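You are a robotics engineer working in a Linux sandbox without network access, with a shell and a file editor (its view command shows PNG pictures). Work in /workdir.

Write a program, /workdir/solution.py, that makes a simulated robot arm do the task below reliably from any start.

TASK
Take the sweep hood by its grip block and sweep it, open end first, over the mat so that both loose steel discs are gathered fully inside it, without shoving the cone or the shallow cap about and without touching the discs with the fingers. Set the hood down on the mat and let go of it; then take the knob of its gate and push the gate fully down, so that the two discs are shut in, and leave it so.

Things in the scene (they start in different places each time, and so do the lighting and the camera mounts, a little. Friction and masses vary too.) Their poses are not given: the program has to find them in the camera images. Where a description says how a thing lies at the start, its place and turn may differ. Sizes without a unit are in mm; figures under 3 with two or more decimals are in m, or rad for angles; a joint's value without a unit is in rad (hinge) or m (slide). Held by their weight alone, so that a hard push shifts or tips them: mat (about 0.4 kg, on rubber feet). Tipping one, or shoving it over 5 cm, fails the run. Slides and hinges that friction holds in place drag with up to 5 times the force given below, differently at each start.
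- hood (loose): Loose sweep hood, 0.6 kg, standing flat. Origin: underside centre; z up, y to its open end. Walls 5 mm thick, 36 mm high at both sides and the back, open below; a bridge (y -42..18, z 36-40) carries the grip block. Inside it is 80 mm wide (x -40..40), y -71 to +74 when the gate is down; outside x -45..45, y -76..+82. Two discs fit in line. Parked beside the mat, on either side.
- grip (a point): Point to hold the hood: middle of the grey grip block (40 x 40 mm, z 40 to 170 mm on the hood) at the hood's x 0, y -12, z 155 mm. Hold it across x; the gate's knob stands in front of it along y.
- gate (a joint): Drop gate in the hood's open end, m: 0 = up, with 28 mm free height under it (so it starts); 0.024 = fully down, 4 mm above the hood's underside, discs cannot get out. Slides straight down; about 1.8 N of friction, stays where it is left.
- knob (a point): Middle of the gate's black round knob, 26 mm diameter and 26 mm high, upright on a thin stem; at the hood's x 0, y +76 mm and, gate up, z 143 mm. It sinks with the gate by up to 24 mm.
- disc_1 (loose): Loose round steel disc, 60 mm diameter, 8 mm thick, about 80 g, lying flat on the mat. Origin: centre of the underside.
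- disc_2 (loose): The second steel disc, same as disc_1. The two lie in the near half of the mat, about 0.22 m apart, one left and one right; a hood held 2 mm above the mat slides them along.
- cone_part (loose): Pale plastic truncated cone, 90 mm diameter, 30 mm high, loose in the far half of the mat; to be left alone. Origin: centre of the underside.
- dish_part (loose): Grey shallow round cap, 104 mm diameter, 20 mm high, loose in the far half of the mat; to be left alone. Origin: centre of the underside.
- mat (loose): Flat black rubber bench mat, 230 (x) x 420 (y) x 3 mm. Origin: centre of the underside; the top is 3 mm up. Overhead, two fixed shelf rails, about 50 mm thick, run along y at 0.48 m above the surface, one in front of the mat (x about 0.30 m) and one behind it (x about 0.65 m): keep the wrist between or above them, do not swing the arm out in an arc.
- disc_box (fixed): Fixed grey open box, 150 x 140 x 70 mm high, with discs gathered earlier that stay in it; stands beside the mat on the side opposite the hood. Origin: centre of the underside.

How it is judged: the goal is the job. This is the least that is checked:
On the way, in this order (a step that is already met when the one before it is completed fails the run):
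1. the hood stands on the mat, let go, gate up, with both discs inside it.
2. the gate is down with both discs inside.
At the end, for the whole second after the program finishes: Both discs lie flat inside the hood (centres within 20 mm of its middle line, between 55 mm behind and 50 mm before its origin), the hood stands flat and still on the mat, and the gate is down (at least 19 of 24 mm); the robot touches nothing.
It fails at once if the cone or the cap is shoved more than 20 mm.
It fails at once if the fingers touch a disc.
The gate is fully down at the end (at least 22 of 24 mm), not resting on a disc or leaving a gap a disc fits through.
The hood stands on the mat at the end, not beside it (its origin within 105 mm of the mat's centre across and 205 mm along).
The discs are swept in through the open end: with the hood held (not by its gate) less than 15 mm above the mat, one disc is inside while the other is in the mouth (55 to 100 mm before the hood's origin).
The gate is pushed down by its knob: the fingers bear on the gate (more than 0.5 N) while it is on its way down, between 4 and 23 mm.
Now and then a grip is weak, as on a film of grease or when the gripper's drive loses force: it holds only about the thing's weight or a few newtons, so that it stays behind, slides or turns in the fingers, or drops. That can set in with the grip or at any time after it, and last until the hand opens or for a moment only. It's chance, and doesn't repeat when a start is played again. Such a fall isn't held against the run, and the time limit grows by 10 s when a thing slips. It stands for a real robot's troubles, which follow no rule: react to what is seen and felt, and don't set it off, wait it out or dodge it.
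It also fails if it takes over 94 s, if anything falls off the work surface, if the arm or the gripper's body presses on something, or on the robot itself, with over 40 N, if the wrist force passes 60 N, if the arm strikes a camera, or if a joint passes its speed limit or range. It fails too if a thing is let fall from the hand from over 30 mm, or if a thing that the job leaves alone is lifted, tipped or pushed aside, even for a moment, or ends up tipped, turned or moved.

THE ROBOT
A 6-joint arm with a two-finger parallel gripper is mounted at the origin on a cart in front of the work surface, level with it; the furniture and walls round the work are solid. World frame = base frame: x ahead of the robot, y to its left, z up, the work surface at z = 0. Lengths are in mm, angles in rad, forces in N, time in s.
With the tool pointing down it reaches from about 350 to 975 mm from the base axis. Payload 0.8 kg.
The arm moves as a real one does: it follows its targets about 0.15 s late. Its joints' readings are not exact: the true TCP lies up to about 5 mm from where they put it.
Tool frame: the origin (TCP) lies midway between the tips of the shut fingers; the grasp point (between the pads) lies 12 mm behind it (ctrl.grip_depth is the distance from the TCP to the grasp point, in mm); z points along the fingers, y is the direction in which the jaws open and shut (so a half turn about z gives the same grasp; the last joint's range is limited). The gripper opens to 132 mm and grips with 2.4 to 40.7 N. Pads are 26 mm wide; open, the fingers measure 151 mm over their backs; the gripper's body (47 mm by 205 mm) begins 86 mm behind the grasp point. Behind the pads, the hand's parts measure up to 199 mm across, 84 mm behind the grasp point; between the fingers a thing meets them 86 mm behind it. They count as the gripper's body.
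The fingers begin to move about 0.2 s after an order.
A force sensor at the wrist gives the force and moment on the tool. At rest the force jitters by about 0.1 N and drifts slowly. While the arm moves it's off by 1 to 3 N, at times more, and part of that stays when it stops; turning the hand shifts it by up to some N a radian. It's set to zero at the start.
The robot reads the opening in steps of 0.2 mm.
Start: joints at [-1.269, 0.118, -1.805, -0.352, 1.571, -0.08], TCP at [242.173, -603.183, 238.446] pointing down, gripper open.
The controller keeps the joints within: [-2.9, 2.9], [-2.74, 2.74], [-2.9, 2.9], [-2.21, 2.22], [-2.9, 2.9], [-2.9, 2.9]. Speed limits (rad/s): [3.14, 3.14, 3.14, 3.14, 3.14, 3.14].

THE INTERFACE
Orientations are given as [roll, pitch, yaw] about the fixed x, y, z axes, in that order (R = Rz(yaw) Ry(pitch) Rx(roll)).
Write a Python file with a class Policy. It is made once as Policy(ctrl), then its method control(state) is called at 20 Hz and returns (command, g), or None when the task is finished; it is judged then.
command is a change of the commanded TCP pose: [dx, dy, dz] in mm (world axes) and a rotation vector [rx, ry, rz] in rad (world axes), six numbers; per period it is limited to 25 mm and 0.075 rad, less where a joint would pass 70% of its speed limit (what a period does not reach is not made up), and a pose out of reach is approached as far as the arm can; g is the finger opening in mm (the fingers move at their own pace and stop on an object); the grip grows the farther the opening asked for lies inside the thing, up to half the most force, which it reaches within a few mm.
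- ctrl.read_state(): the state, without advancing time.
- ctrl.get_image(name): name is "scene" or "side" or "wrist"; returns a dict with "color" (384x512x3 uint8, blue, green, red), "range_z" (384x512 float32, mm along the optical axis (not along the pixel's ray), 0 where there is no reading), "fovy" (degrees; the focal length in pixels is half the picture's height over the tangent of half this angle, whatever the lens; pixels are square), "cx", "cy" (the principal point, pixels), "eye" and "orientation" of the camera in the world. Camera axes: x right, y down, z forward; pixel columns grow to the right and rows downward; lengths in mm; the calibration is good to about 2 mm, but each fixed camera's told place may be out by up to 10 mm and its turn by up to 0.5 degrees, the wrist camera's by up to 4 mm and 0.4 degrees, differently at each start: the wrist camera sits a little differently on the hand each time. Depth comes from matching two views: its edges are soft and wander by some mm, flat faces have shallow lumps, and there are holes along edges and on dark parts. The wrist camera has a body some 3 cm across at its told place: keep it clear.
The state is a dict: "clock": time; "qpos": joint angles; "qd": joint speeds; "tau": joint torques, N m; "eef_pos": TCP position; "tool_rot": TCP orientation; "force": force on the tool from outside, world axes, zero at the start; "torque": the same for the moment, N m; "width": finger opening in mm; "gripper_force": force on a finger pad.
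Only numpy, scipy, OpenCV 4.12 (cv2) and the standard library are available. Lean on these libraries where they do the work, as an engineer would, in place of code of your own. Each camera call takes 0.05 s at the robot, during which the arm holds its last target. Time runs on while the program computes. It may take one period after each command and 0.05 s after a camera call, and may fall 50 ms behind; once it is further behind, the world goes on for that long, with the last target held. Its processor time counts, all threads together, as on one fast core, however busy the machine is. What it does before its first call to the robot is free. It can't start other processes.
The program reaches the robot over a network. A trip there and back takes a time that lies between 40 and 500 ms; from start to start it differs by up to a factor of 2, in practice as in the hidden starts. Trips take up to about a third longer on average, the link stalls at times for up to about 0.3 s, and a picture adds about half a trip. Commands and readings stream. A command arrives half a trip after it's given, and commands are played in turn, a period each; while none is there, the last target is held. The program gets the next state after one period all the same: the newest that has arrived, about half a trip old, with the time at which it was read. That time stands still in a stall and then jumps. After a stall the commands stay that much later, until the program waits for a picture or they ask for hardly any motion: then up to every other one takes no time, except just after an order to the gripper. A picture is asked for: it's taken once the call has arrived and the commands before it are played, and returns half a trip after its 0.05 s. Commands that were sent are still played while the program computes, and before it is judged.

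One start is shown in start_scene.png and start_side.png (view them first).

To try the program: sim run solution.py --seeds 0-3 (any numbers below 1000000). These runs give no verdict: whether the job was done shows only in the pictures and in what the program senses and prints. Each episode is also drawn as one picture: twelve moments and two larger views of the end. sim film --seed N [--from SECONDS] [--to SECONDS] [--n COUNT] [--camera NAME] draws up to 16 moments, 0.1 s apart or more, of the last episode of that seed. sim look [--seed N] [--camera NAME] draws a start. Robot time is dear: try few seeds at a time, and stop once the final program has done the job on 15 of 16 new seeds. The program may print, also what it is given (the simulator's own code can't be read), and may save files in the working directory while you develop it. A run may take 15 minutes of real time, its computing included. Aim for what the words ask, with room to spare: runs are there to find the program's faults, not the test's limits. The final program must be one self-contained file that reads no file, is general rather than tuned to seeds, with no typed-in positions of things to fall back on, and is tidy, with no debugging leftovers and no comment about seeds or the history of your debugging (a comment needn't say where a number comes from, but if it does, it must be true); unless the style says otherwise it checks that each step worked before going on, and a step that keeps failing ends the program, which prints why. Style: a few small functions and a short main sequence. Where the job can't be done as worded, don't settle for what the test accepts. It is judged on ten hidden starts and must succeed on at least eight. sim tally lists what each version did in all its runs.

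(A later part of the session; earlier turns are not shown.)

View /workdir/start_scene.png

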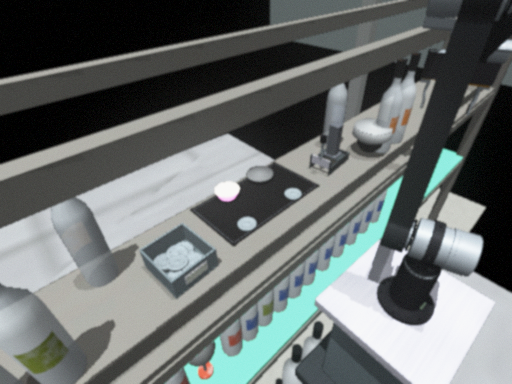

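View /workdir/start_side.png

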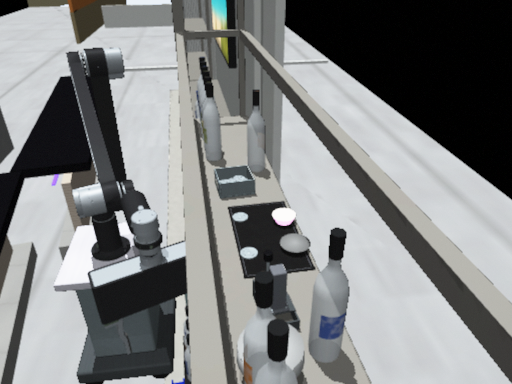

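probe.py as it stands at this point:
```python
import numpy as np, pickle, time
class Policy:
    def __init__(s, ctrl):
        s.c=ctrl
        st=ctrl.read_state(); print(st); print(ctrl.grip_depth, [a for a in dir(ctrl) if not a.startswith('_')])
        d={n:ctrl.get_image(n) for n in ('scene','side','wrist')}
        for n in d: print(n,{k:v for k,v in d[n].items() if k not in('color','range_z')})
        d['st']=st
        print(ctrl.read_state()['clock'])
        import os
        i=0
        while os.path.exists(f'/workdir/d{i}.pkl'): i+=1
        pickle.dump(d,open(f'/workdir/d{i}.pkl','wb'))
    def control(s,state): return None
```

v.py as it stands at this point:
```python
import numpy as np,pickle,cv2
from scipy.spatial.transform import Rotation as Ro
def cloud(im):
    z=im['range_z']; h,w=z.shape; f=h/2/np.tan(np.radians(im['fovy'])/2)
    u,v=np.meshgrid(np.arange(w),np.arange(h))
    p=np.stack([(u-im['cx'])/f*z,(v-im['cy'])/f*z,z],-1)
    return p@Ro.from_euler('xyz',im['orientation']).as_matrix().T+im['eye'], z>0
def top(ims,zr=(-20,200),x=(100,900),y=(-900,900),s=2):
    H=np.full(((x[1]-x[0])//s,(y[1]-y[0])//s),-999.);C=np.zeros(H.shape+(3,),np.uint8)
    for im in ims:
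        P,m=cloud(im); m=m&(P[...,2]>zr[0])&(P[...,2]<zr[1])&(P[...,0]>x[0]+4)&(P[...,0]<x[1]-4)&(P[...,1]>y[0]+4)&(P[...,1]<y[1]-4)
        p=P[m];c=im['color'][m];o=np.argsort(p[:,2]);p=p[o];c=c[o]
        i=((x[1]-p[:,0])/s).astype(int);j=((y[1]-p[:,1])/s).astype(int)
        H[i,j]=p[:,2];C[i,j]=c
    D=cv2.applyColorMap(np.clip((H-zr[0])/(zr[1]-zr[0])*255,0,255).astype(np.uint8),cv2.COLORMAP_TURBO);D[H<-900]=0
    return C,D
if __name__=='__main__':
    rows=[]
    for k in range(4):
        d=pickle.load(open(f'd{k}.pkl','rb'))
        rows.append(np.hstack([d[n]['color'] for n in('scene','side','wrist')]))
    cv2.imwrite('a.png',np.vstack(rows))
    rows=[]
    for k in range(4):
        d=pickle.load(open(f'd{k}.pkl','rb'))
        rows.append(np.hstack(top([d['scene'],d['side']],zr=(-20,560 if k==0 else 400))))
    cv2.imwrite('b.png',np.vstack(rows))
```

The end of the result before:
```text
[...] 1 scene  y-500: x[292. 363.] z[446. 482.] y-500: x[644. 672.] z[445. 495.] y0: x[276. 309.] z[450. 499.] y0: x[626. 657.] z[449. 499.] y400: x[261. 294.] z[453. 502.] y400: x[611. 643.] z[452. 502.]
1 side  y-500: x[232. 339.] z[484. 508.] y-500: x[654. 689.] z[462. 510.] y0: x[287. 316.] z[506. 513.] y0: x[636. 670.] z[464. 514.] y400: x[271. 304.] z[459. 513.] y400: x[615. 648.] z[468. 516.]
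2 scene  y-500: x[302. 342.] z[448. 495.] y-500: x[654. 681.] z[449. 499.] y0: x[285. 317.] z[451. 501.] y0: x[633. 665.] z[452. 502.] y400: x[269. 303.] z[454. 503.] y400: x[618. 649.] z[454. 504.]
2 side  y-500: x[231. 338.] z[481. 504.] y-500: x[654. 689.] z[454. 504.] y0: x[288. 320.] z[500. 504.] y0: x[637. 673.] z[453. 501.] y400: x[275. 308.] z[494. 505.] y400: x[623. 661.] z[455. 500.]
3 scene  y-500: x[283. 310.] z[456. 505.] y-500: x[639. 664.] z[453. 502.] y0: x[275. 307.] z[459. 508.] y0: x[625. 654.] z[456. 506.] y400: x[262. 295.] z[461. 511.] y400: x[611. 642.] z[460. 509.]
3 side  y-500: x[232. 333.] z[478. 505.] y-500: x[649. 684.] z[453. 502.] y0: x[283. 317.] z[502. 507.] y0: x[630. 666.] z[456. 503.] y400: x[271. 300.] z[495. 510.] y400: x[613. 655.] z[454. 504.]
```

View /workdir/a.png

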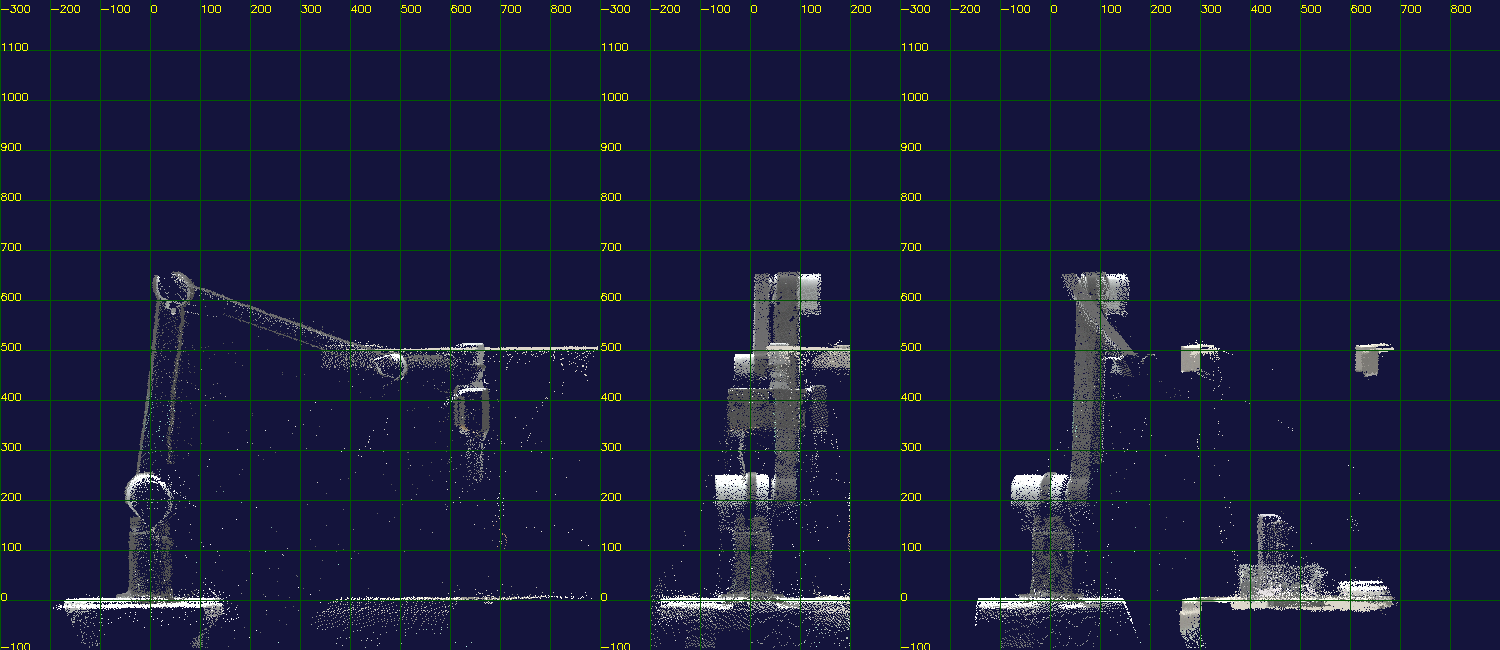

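```bash
cd /workdir; cat > probe.py <<'E'
import numpy as np, pickle
from scipy.spatial.transform import Rotation as Ro
def down(yaw,tilt=(0,0,0)): return Ro.from_rotvec(tilt)*Ro.from_euler('xyz',[np.pi,0,yaw])
class Policy:
    def __init__(s, ctrl):
        s.c=ctrl; s.log=[]; s.ims=[]
        s.st=ctrl.read_state()
        s.p=np.array([242.173, -603.183, 238.446]); s.R=down(-1.189); s.g=132
        s.gen=s.main()
    def move(s,p,R,v=200,w=1.0):
        p=np.array(p,float); dp=p-s.p; dr=(R*s.R.inv()).as_rotvec()
        n=int(max(np.linalg.norm(dp)/v,np.linalg.norm(dr)/w,.3)*1.5*20)
        t=np.linspace(0,1,n+1); u=np.diff(t*t*(3-2*t))
        for k in u:
            s.p=s.p+dp*k; s.R=Ro.from_rotvec(dr*k)*s.R
            yield np.r_[dp*k,dr*k],s.g
    def snap(s):
        for _ in range(20): yield np.zeros(6),s.g
        d={n:s.c.get_image(n) for n in('scene','side','wrist')}; d['st']=s.c.read_state(); s.ims.append(d)
        print(s.st['clock'],s.p,d['st']['eef_pos'].round(1),(Ro.from_euler('xyz',d['st']['tool_rot'])*s.R.inv()).as_rotvec().round(4),d['st']['qpos'].round(3),d['st']['force'].round(1))
    def main(s):
        yield from s.move([230,-600,150],down(-1.189)); yield from s.snap()
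        yield from s.move([200,-430,150],down(-1.189,(0,-.3,0))); yield from s.snap()
        yield from s.move([280,-260,150],down(0)); yield from s.snap()
        yield from s.move([420,-60,140],down(1.57)); yield from s.snap()
        yield from s.move([450,0,190],down(1.57,(0,-.5,0))); yield from s.snap()
        yield from s.move([450,150,150],down(1.57,(.4,0,0))); yield from s.snap()
        yield from s.move([450,230,170],down(1.57,(.5,-.2,0))); yield from s.snap()
        pickle.dump((s.log,s.ims),open('/workdir/k.pkl','wb'))
    def control(s,state):
        s.st=state; s.log.append((state,s.p.copy(),s.R.as_rotvec()))
        return next(s.gen,None)
E
sim run probe.py --seeds 1
```

```text
seed 1: ran (29.62 s, 0.06 s of it while the program computed)
  peaks (forces smoothed over 0.04 s; joint_speed as a share of its limit): {'wrist_N': 1.77, 'joint_speed': 0.36}
  printed:
    1.4333 [ 230. -600.  150.] [ 229.8 -600.1  150. ] [ 0.0001  0.     -0.0003] [-1.286  0.196 -1.926 -0.551  1.571 -0.096] [0.1 0.1 0.1]
    5.525 [ 200. -430.  150.] [ 200. -430.  150.] [0.0001 0.     0.    ] [-1.389 -0.239 -2.4   -0.647  1.866 -0.192] [-0.6  0.   0.4]
    10.0333 [ 280. -260.  150.] [ 280.2 -259.8  150. ] [ 0.0004 -0.0004  0.0004] [-0.884 -0.496 -2.512 -0.446  1.571 -0.884] [0.6 1.6 0.1]
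    15.1833 [420. -60. 140.] [420.  -60.1 140. ] [-0.      0.0001  0.    ] [-0.265 -0.334 -2.443 -0.538  1.571 -1.835] [-1.4  2.9 -0.1]
    18.7167 [4.5000000e+02 4.5519144e-15 1.9000000e+02] [4.5e+02 1.0e-01 1.9e+02] [-0.0001  0.      0.0003] [-0.153 -0.437 -2.647 -1.134  1.644 -1.705] [-1.8  2.8 -0.3]
    22.8583 [450. 150. 150.] [449.9 150.2 150. ] [-0.0001  0.      0.0003] [ 0.018 -0.227 -2.392 -0.602  1.971 -1.55 ] [-1.3  2.4  0.7]
    26.25 [450. 230. 170.] [450.1 229.8 170. ] [-0.0002 -0.     -0.0004] [ 0.164 -0.204 -2.487 -1.012  2.025 -1.336] [-1.7  2.1  0.6]
seed 1 drawn, picture: /workdir/pics/film_5_1.png
1 run
```

```bash
cd /workdir; cat > fit.py <<'E'
from v import *
from scipy.optimize import least_squares
log,ims=pickle.load(open('k.pkl','rb'))
Q=np.array([l[0]['qpos'] for l in log]);P=np.array([l[0]['eef_pos'] for l in log]);E=np.array([l[0]['tool_rot'] for l in log])
def fk(q,a):
    h,l2,l3,l4,l5,off,r0,e4=a
    R1=Ro.from_euler('z',q[0]); s=R1.apply([r0,0,h])
    R2=R1*Ro.from_euler('y',q[1]); e=s+R2.apply([0,0,l2])
    R3=R2*Ro.from_euler('y',-q[2]); j4=e+R3.apply([0,0,l3])
    R4=R3*Ro.from_euler('y',q[3]); w=j4+R4.apply([e4,off,l4])
    R5=R4*Ro.from_euler('z',q[4]-np.pi/2); t=w+R5.apply([l5,0,0])
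    return t,R5.apply([1,0,0])
for i in (0,100,300,400,450): print(fk(Q[i],[205,425,460,170,232,52,0,0]),P[i],Ro.from_euler('xyz',E[i]).apply([0,0,1]))
r=least_squares(lambda a:np.concatenate([fk(q,a)[0]-p for q,p in zip(Q[::5],P[::5])]),[205,425,460,170,232,52,0,0]);print(r.x.round(2),np.abs(r.fun).max())
for i in range(0,70,2): print(log[i][0]['clock'],log[i][1].round(1),P[i].round(1))
cv2.imwrite('a.png',np.vstack([np.hstack([d[n]['color'] for n in('scene','side','wrist')]) for d in ims[3:]]))
E
python3 fit.py
```

View /workdir/a.png

```text
(array([ 243.09982031, -602.96232319,  233.26722109]), array([-8.39287719e-04,  1.68320293e-02, -9.99857979e-01])) [ 241.75373956 -599.28518796  235.3211061 ] [-8.39287719e-04  1.68320293e-02 -9.99857979e-01]
(array([ 219.52899653, -391.49418632,  149.30452434]), array([ 0.22417554,  0.03311821, -0.97398589])) [ 217.97771719 -387.27379924  150.23528142] [ 0.22417554  0.03311821 -0.97398589]
(array([456.36416697, 234.02313887, 177.33314531]), array([ 0.1795559 ,  0.48325706, -0.85686772])) [451.89531957 232.78576258 175.67488227] [ 0.1795559   0.48325706 -0.85686772]
Traceback (most recent call last):
  File "/workdir/fit.py", line 13, in <module>
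    for i in (0,100,300,400,450): print(fk(Q[i],[205,425,460,170,232,52,0,0]),P[i],Ro.from_euler('xyz',E[i]).apply([0,0,1]))
                                           ~^^^
IndexError: index 400 is out of bounds for axis 0 with size 312
```

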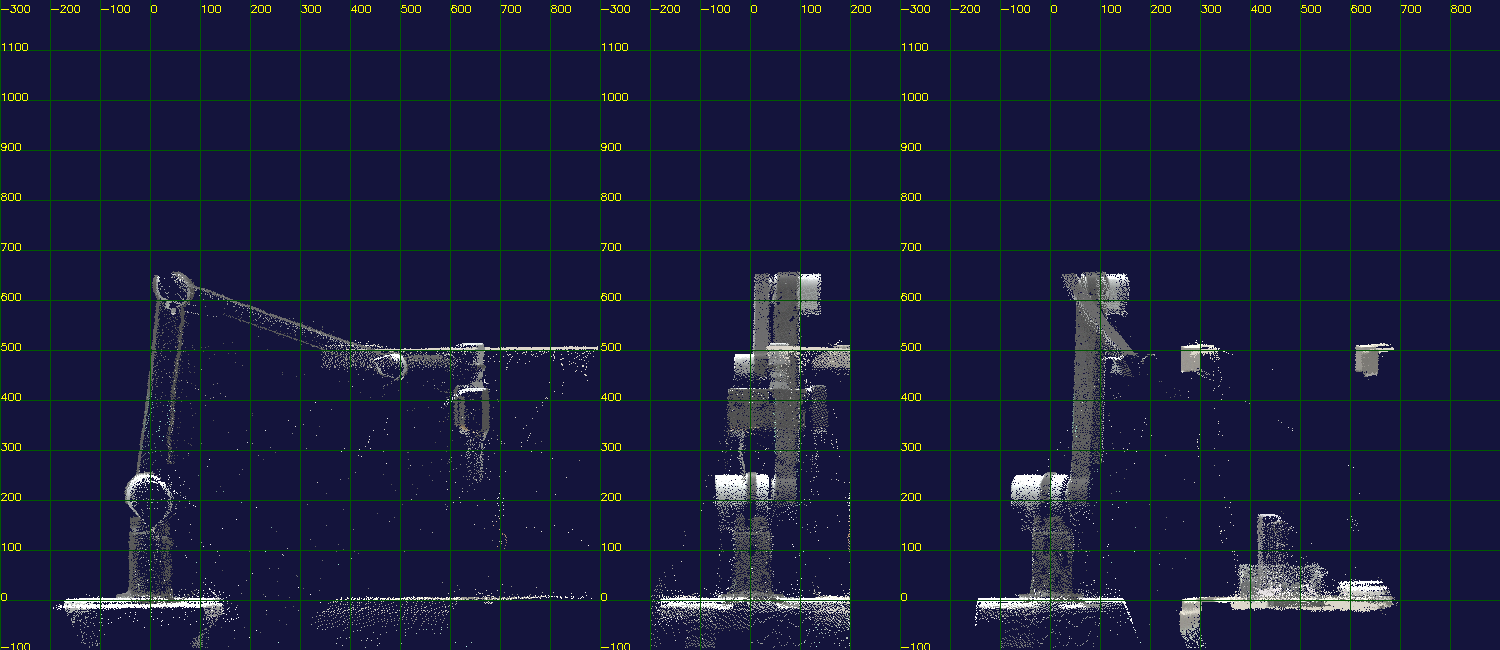

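```bash
cd /workdir; sed -i '/for i in (0,100/d' fit.py; python3 fit.py
```

View /workdir/a.png

```text
[207.25 425.46 464.17 162.11 231.34  51.81   0.    -0.  ] 3.410605131648481e-13
0.0 [ 242.2 -603.2  238.4] [ 241.8 -599.3  235.3]
0.0 [ 241.4 -603.   232.8] [ 241.8 -599.3  235.3]
0.0 [ 239.4 -602.5  218.5] [ 241.8 -599.3  235.3]
0.0917 [ 236.8 -601.8  199.3] [ 241.8 -599.4  235.7]
0.2333 [ 234.  -601.1  179.2] [ 241.9 -599.5  235.9]
0.3333 [ 231.6 -600.4  162. ] [ 242.1 -600.4  236.2]
0.4333 [ 230.2 -600.1  151.5] [ 243.2 -605.3  239.5]
0.5417 [ 230. -600.  150.] [ 242.5 -605.   226.9]
0.625 [ 230. -600.  150.] [ 240.8 -601.8  208. ]
0.725 [ 230. -600.  150.] [ 239.3 -601.8  190. ]
0.8 [ 230. -600.  150.] [ 237.1 -600.6  176.8]
0.9417 [ 230. -600.  150.] [ 234.4 -600.7  161. ]
1.0417 [ 230. -600.  150.] [ 232.4 -600.   154.6]
1.05 [ 230. -600.  150.] [ 232.3 -600.   154.3]
1.15 [ 230. -600.  150.] [ 231.5 -600.7  153. ]
1.2917 [ 230. -600.  150.] [ 230.5 -600.3  151.2]
1.3833 [ 230. -600.  150.] [ 230.2 -600.3  150.7]
3.3167 [ 229.9 -599.2  150. ] [ 229.8 -600.1  150. ]
3.375 [ 228.8 -593.2  150. ] [ 229.8 -600.1  150. ]
3.4917 [ 226.9 -582.3  150. ] [ 229.8 -600.1  150. ]
3.5917 [ 224.3 -567.5  150. ] [ 229.8 -600.1  150. ]
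3.65 [ 221.1 -549.8  150. ] [ 229.8 -600.1  150. ]
3.75 [ 217.7 -530.2  150. ] [ 229.8 -599.9  149.7]
3.925 [ 214.1 -509.9  150. ] [ 227.4 -589.7  144.3]
4.0083 [ 210.6 -489.8  150. ] [ 225.8 -583.5  146.8]
4.075 [ 207.2 -471.1  150. ] [ 223.3 -575.8  148. ]
4.175 [ 204.4 -454.7  150. ] [ 220.1 -559.8  147.9]
4.275 [ 202.1 -441.7  150. ] [ 216.8 -541.8  148.4]
4.375 [ 200.5 -433.1  150. ] [ 213.2 -522.2  148.7]
4.5083 [ 200. -430.  150.] [ 208.2 -495.9  148.7]
4.6167 [ 200. -430.  150.] [ 205.5 -480.1  149. ]
4.725 [ 200. -430.  150.] [ 202.4 -463.3  149. ]
4.825 [ 200. -430.  150.] [ 199.8 -449.2  148.8]
4.8417 [ 200. -430.  150.] [ 199.5 -447.3  148.8]
4.9417 [ 200. -430.  150.] [ 198.3 -437.7  149.1]
```

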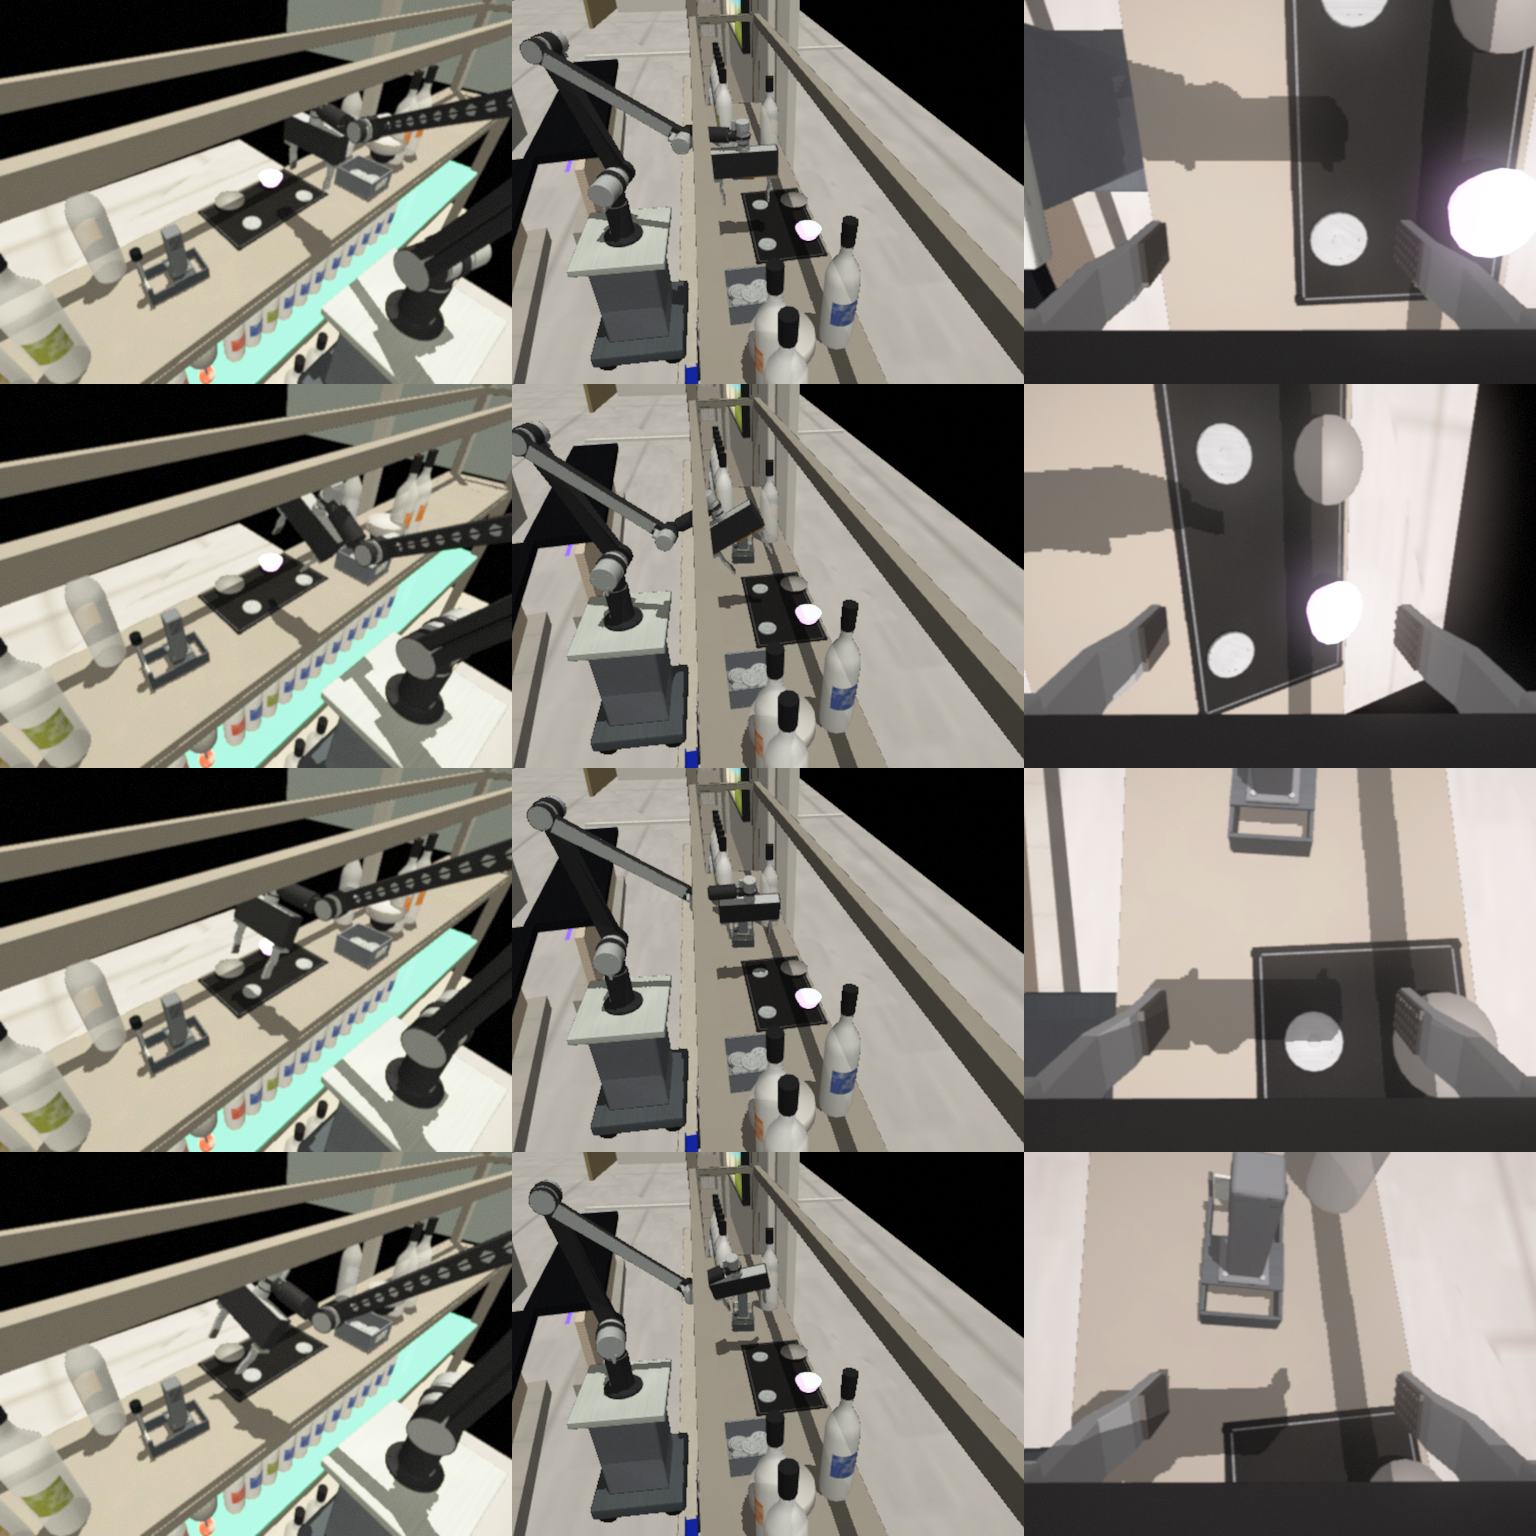

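```bash
cd /workdir; cat > kin.py <<'E'
import numpy as np
from scipy.spatial.transform import Rotation as Ro
H,L2,L3,L4,L5,OFF=207.25,425.46,464.17,162.11,231.34,51.81
def frames(q):
    R1=Ro.from_euler('z',q[0]); s=np.array([0,0,H])
    R2=R1*Ro.from_euler('y',q[1]); e=s+R2.apply([0,0,L2])
    R3=R2*Ro.from_euler('y',-q[2]); j4=e+R3.apply([0,0,L3])
    R4=R3*Ro.from_euler('y',q[3]); w=j4+R4.apply([0,OFF,L4])
    R5=R4*Ro.from_euler('z',q[4]-np.pi/2)
    return (e,R3),(j4,R4),(w,R5)
def ik(p,d):
    w=p-L5*d; q1=np.arctan2(w[1],w[0])-np.arcsin(OFF/np.hypot(*w[:2]))
    r=np.array([np.cos(q1),np.sin(q1),0]);t=np.array([-r[1],r[0],0])
    a=np.cross(d,t); a/=np.linalg.norm(a)
    j4=w-L4*a-OFF*t; u,v=j4@r,j4[2]-H; D=np.hypot(u,v)
    q2=np.arctan2(u,v)-np.arccos((L2**2+D*D-L3**2)/(2*L2*D))
    q3=-np.arccos((D*D-L2**2-L3**2)/(2*L2*L3))
    q4=np.arctan2(a@r,a[2])-q2+q3
    return np.array([q1,q2,q3,q4,np.pi/2+np.arcsin(d@t)])
E
cat > env.py <<'E'
from v import *; from kin import *
import matplotlib; matplotlib.use('Agg'); import matplotlib.pyplot as plt
log,ims=pickle.load(open('k.pkl','rb'))
fig,ax=plt.subplots(3,2,figsize=(18,12))
for d in ims[1:]:
    q=d['st']['qpos']; print(q.round(3),ik(d['st']['eef_pos'],Ro.from_euler('xyz',d['st']['tool_rot']).apply([0,0,1])).round(3))
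    for n,c in(('scene','r'),('side','b')):
        P,m=cloud(d[n]);p=P[m]; p=p[(p[:,2]>130)&~((p[:,2]>445)&(p[:,0]>250))]
        for i,(o,R) in enumerate(frames(q)):
            l=R.inv().apply(p-o); k=(abs(l[:,0])<(70 if i<2 else 250))&(abs(l[:,1])<120)&(l[:,2]>(-60 if i<2 else -120))&(l[:,2]<(520,230,120)[i])
            ax[i,0].plot(l[k,2],l[k,0],c+',');ax[i,1].plot(l[k,2],l[k,1],c+',')
for a in ax.flat:a.set_aspect('equal');a.grid()
plt.tight_layout();plt.savefig('a.png')
E
python3 env.py
```

View /workdir/a.png

```text
Traceback (most recent call last):
  File "/workdir/env.py", line 2, in <module>
    import matplotlib; matplotlib.use('Agg'); import matplotlib.pyplot as plt
    ^^^^^^^^^^^^^^^^^
ModuleNotFoundError: No module named 'matplotlib'
```

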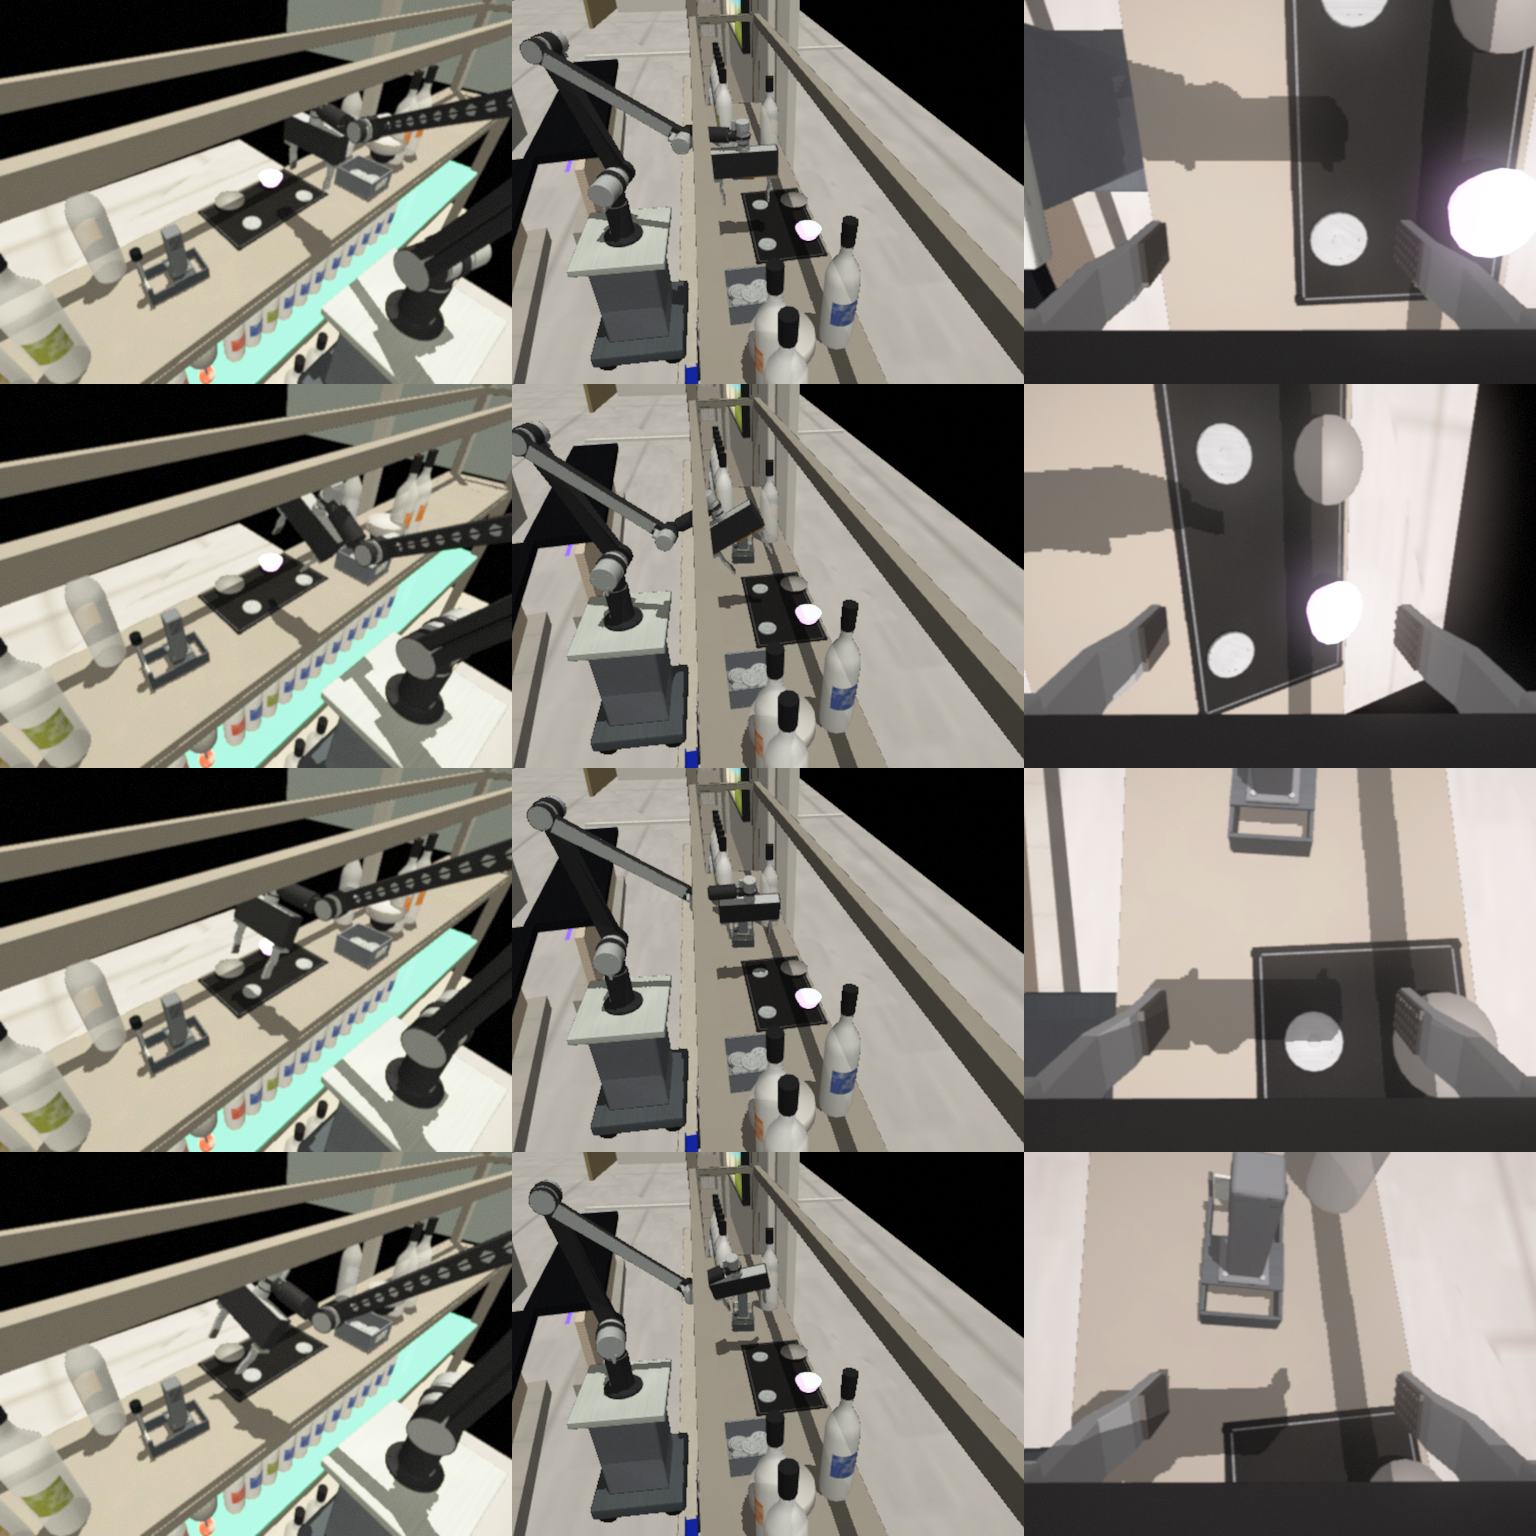

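```bash
cd /workdir; cat > env.py <<'E'
from v import *; from kin import *
log,ims=pickle.load(open('k.pkl','rb'))
C=np.full((3,2,400,800,3),255,np.uint8)
for a in C.reshape(6,400,800,3):
    for g in range(-100,450,50): cv2.line(a,(int((g+100)*1.3),0),(int((g+100)*1.3),400),(200,200,200));cv2.putText(a,str(g),(int((g+100)*1.3),12),0,.4,(0,0,0))
    for g in range(-150,150,50): cv2.line(a,(0,int(200-g*1.3)),(800,int(200-g*1.3)),(200,200,200));cv2.putText(a,str(g),(0,int(200-g*1.3)),0,.4,(0,0,0))
for d in ims[1:]:
    q=d['st']['qpos']; print(q.round(3),ik(d['st']['eef_pos'],Ro.from_euler('xyz',d['st']['tool_rot']).apply([0,0,1])).round(3))
    for n,c in(('scene',(0,0,255)),('side',(255,0,0))):
        P,m=cloud(d[n]);p=P[m]; p=p[(p[:,2]>130)&~((p[:,2]>445)&(p[:,0]>250))]
        for i,(o,R) in enumerate(frames(q)):
            l=R.inv().apply(p-o); k=(abs(l[:,0])<(70 if i<2 else 150))&(abs(l[:,1])<120)&(l[:,2]>-95)&(l[:,2]<(510,230,120)[i]); l=l[k]
            for j in(0,1): C[i,j,(200-l[:,j]*1.3).astype(int),((l[:,2]+100)*1.3).astype(int)]=c
cv2.imwrite('c.png',np.vstack([np.hstack(r) for r in C]))
E
python3 env.py
```

View /workdir/c.png

```text
[-1.389 -0.239 -2.4   -0.647  1.866 -0.192] [-1.389 -0.239 -2.4   -0.647  1.866]
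[-0.884 -0.496 -2.512 -0.446  1.571 -0.884] [-0.884 -0.496 -2.512 -0.446  1.571]
[-0.265 -0.334 -2.443 -0.538  1.571 -1.835] [-0.265 -0.334 -2.443 -0.538  1.571]
[-0.153 -0.437 -2.647 -1.134  1.644 -1.705] [-0.153 -0.437 -2.647 -1.134  1.644]
[ 0.018 -0.227 -2.392 -0.602  1.971 -1.55 ] [ 0.018 -0.227 -2.392 -0.602  1.971]
[ 0.164 -0.204 -2.487 -1.012  2.025 -1.336] [ 0.164 -0.204 -2.487 -1.012  2.025]
```

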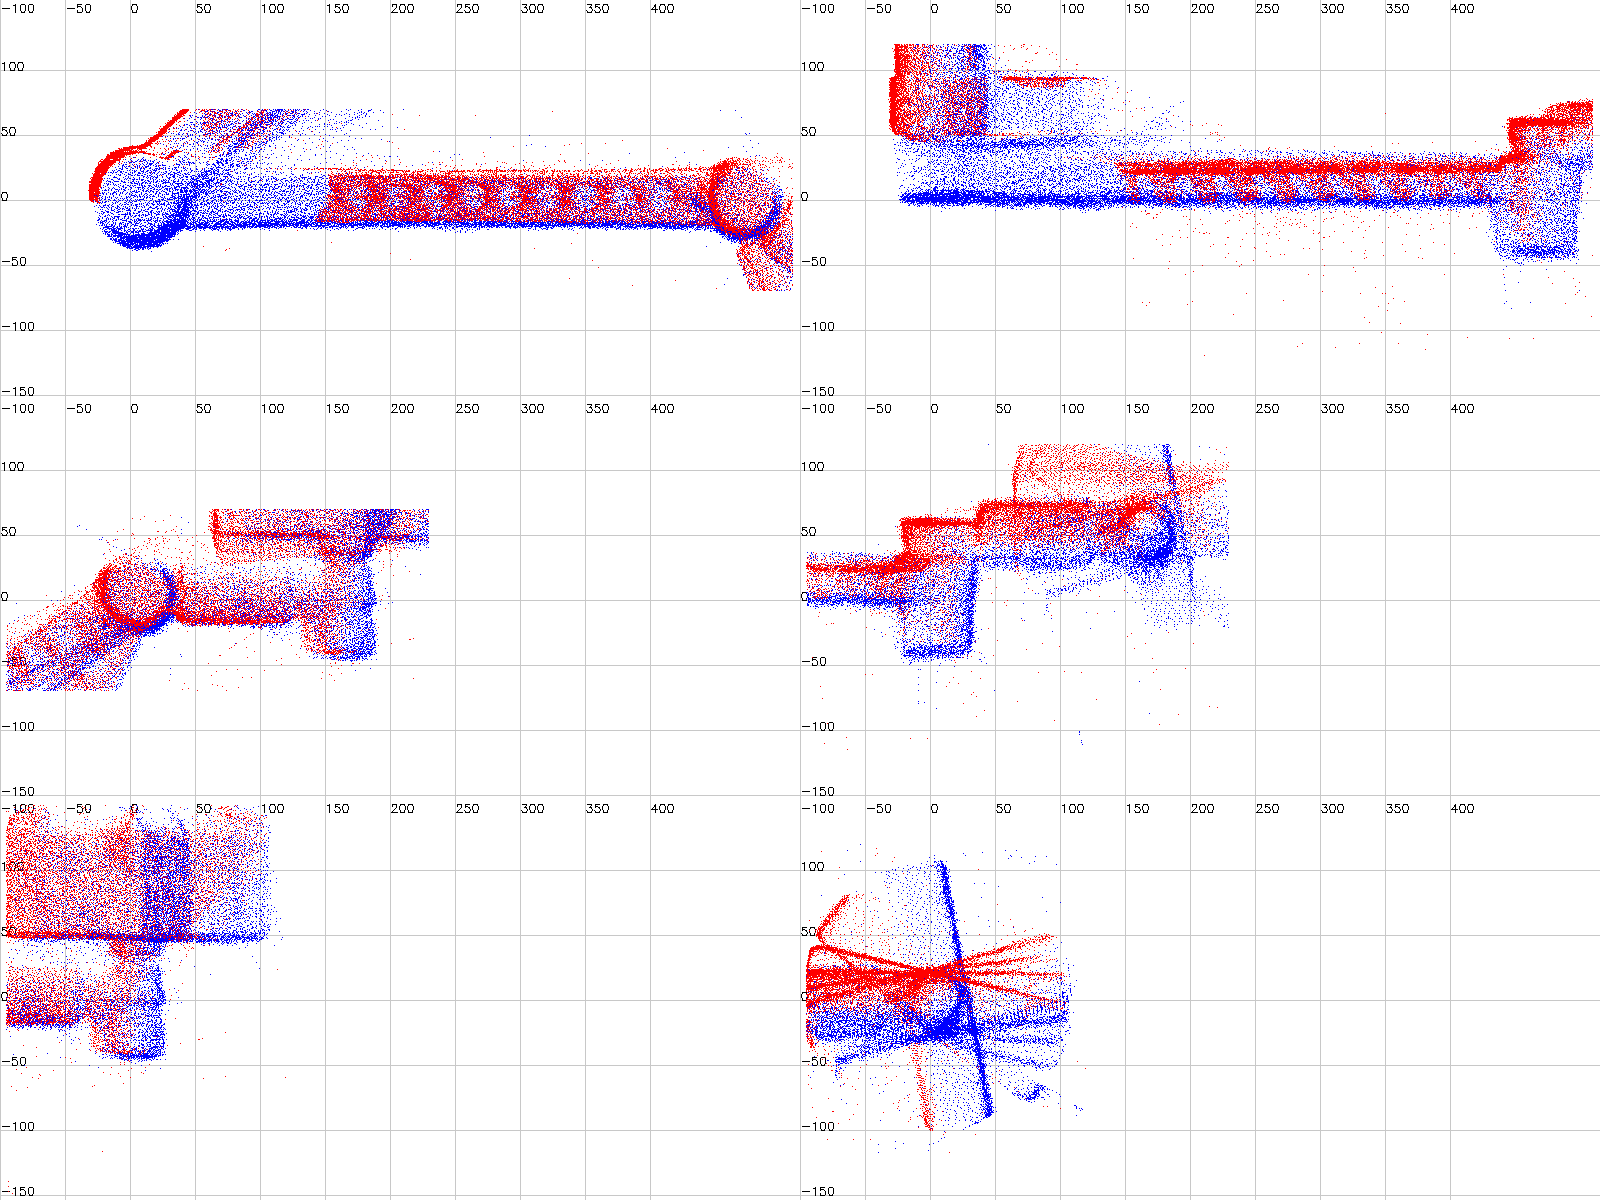

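```bash
cd /workdir; cat >> kin.py <<'E'
def clear(p,d):
    q=ik(np.array(p,float),np.array(d,float)); (e,R3),(j4,R4),(w,R5)=frames(q)
    s=np.linspace(0,1,60)[:,None]
    caps=[(e+R3.apply([0,14,0]),j4+R3.apply([0,14,0]),24),(j4+R4.apply([0,-35,0]),j4+R4.apply([0,55,0]),29),(j4+R4.apply([0,52,0]),w,23),(w,w+R5.apply([-28,0,0]),26)]
    out=[]
    for a,b,r in caps:
        P=a+(b-a)*s; x=P[:,0]+.04*P[:,1]
        out.append(np.hypot(np.maximum(abs(x-300)-18,0),np.maximum(abs(P[:,2]-479)-26,0)).min()-r)
    return min(out)
E
cat > t.py <<'E'
from kin import *
pts=[(430,380),(480,380),(530,400),(430,-380),(480,-380),(530,-400),(450,-250),(500,-250),(500,-150),(450,0),(500,0),(500,150),(500,230)]
print('        ',*['%4d,%4d'%p for p in pts])
for gz in (155,135,115):
  for t in (-40,-30,-20,-10,0,10,20,30,40,50):
    d=np.array([0,np.sin(np.radians(t)),-np.cos(np.radians(t))])
    print(gz,'%4d'%t,*['%9.0f'%clear(np.array([*p,gz])+12*d,d) for p in pts])
E
python3 t.py; for s in 4 5 6 7 8 9 10 11 12 13 14 15; do sim look --seed $s; done
```

```text
          430, 380  480, 380  530, 400  430,-380  480,-380  530,-400  450,-250  500,-250  500,-150  450,   0  500,   0  500, 150  500, 230
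155  -40       -24       -24       -24        77        46        14        80        44        43        46        17       -21       -24
155  -30       -24       -24       -24        73        41         9        72        37        36        46        16       -15       -24
155  -20       -21       -24       -24        62        31         0        60        26        27        45        15       -10       -24
155  -10        -8       -24       -24        48        18       -11        46        15        19        43        14        -4       -16
155    0         6       -18       -24        33         5       -21        33         4        11        42        13         2        -7
155   10        22        -5       -24        19        -7       -24        20        -6         3        41        12        10         3
155   20        39         9       -20         6       -18       -24         9       -15        -4        40        12        18        14
155   30        54        23        -9        -4       -24       -24        -0       -23       -11        38        11        26        25
155   40        65        33         0       -10       -24       -24        -8       -24       -17        35         9        32        36
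155   50        68        37         4       -13       -24       -24       -14       -24       -22        29         4        37        43
135  -40       -24       -24       -24        77        46        16        82        46        47        56        25       -13       -24
135  -30       -20       -24       -24        76        45        13        77        42        43        57        25        -6       -23
135  -20       -10       -24       -24        68        37         6        68        34        36        57        25        -0       -15
135  -10         2       -21       -24        56        26        -3        56        24        29        56        24         6        -7
135    0        16        -9       -24        43        14       -13        44        14        21        55        24        13         3
135   10        31         4       -22        30         3       -23        32         4        14        54        23        20        13
135   20        46        16       -14        18        -7       -24        21        -5         7        53        23        27        23
135   30        59        27        -4         9       -16       -24        12       -13         0        51        22        34        33
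135   40        67        35         2         2       -20       -24         3       -19        -7        47        19        40        41
135   50        65        35         4        -2       -23       -24        -3       -24       -14        41        14        43        47
115  -40       -19       -24       -24        75        46        16        81        46        50        64        31        -4       -21
115  -30       -11       -24       -24        78        47        16        80        45        47        66        33         2       -14
115  -20        -0       -21       -24        73        42        11        74        39        43        67        33         9        -6
115  -10        12       -13       -24        63        33         3        64        31        37        67        33        15         2
115    0        25        -1       -24        52        23        -5        54        23        30        67        33        22        11
115   10        39        10       -18        40        12       -14        43        14        23        66        33        29        20
115   20        52        21        -9        29         3       -22        32         5        17        65        32        35        29
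115   30        62        30        -1        19        -5       -24        23        -3        10        62        31        41        38
115   40        66        35         3        13       -11       -24        14       -10         3        58        28        46        44
115   50        60        32         2         9       -14       -24         7       -16        -5        50        22        47        48
picture: /workdir/pics/look_5.png
picture: /workdir/pics/look_6.png
picture: /workdir/pics/look_7.png
picture: /workdir/pics/look_8.png
picture: /workdir/pics/look_9.png
picture: /workdir/pics/look_10.png
picture: /workdir/pics/look_11.png
picture: /workdir/pics/look_12.png
picture: /workdir/pics/look_13.png
picture: /workdir/pics/look_14.png
picture: /workdir/pics/look_15.png
picture: /workdir/pics/look_16.png
```

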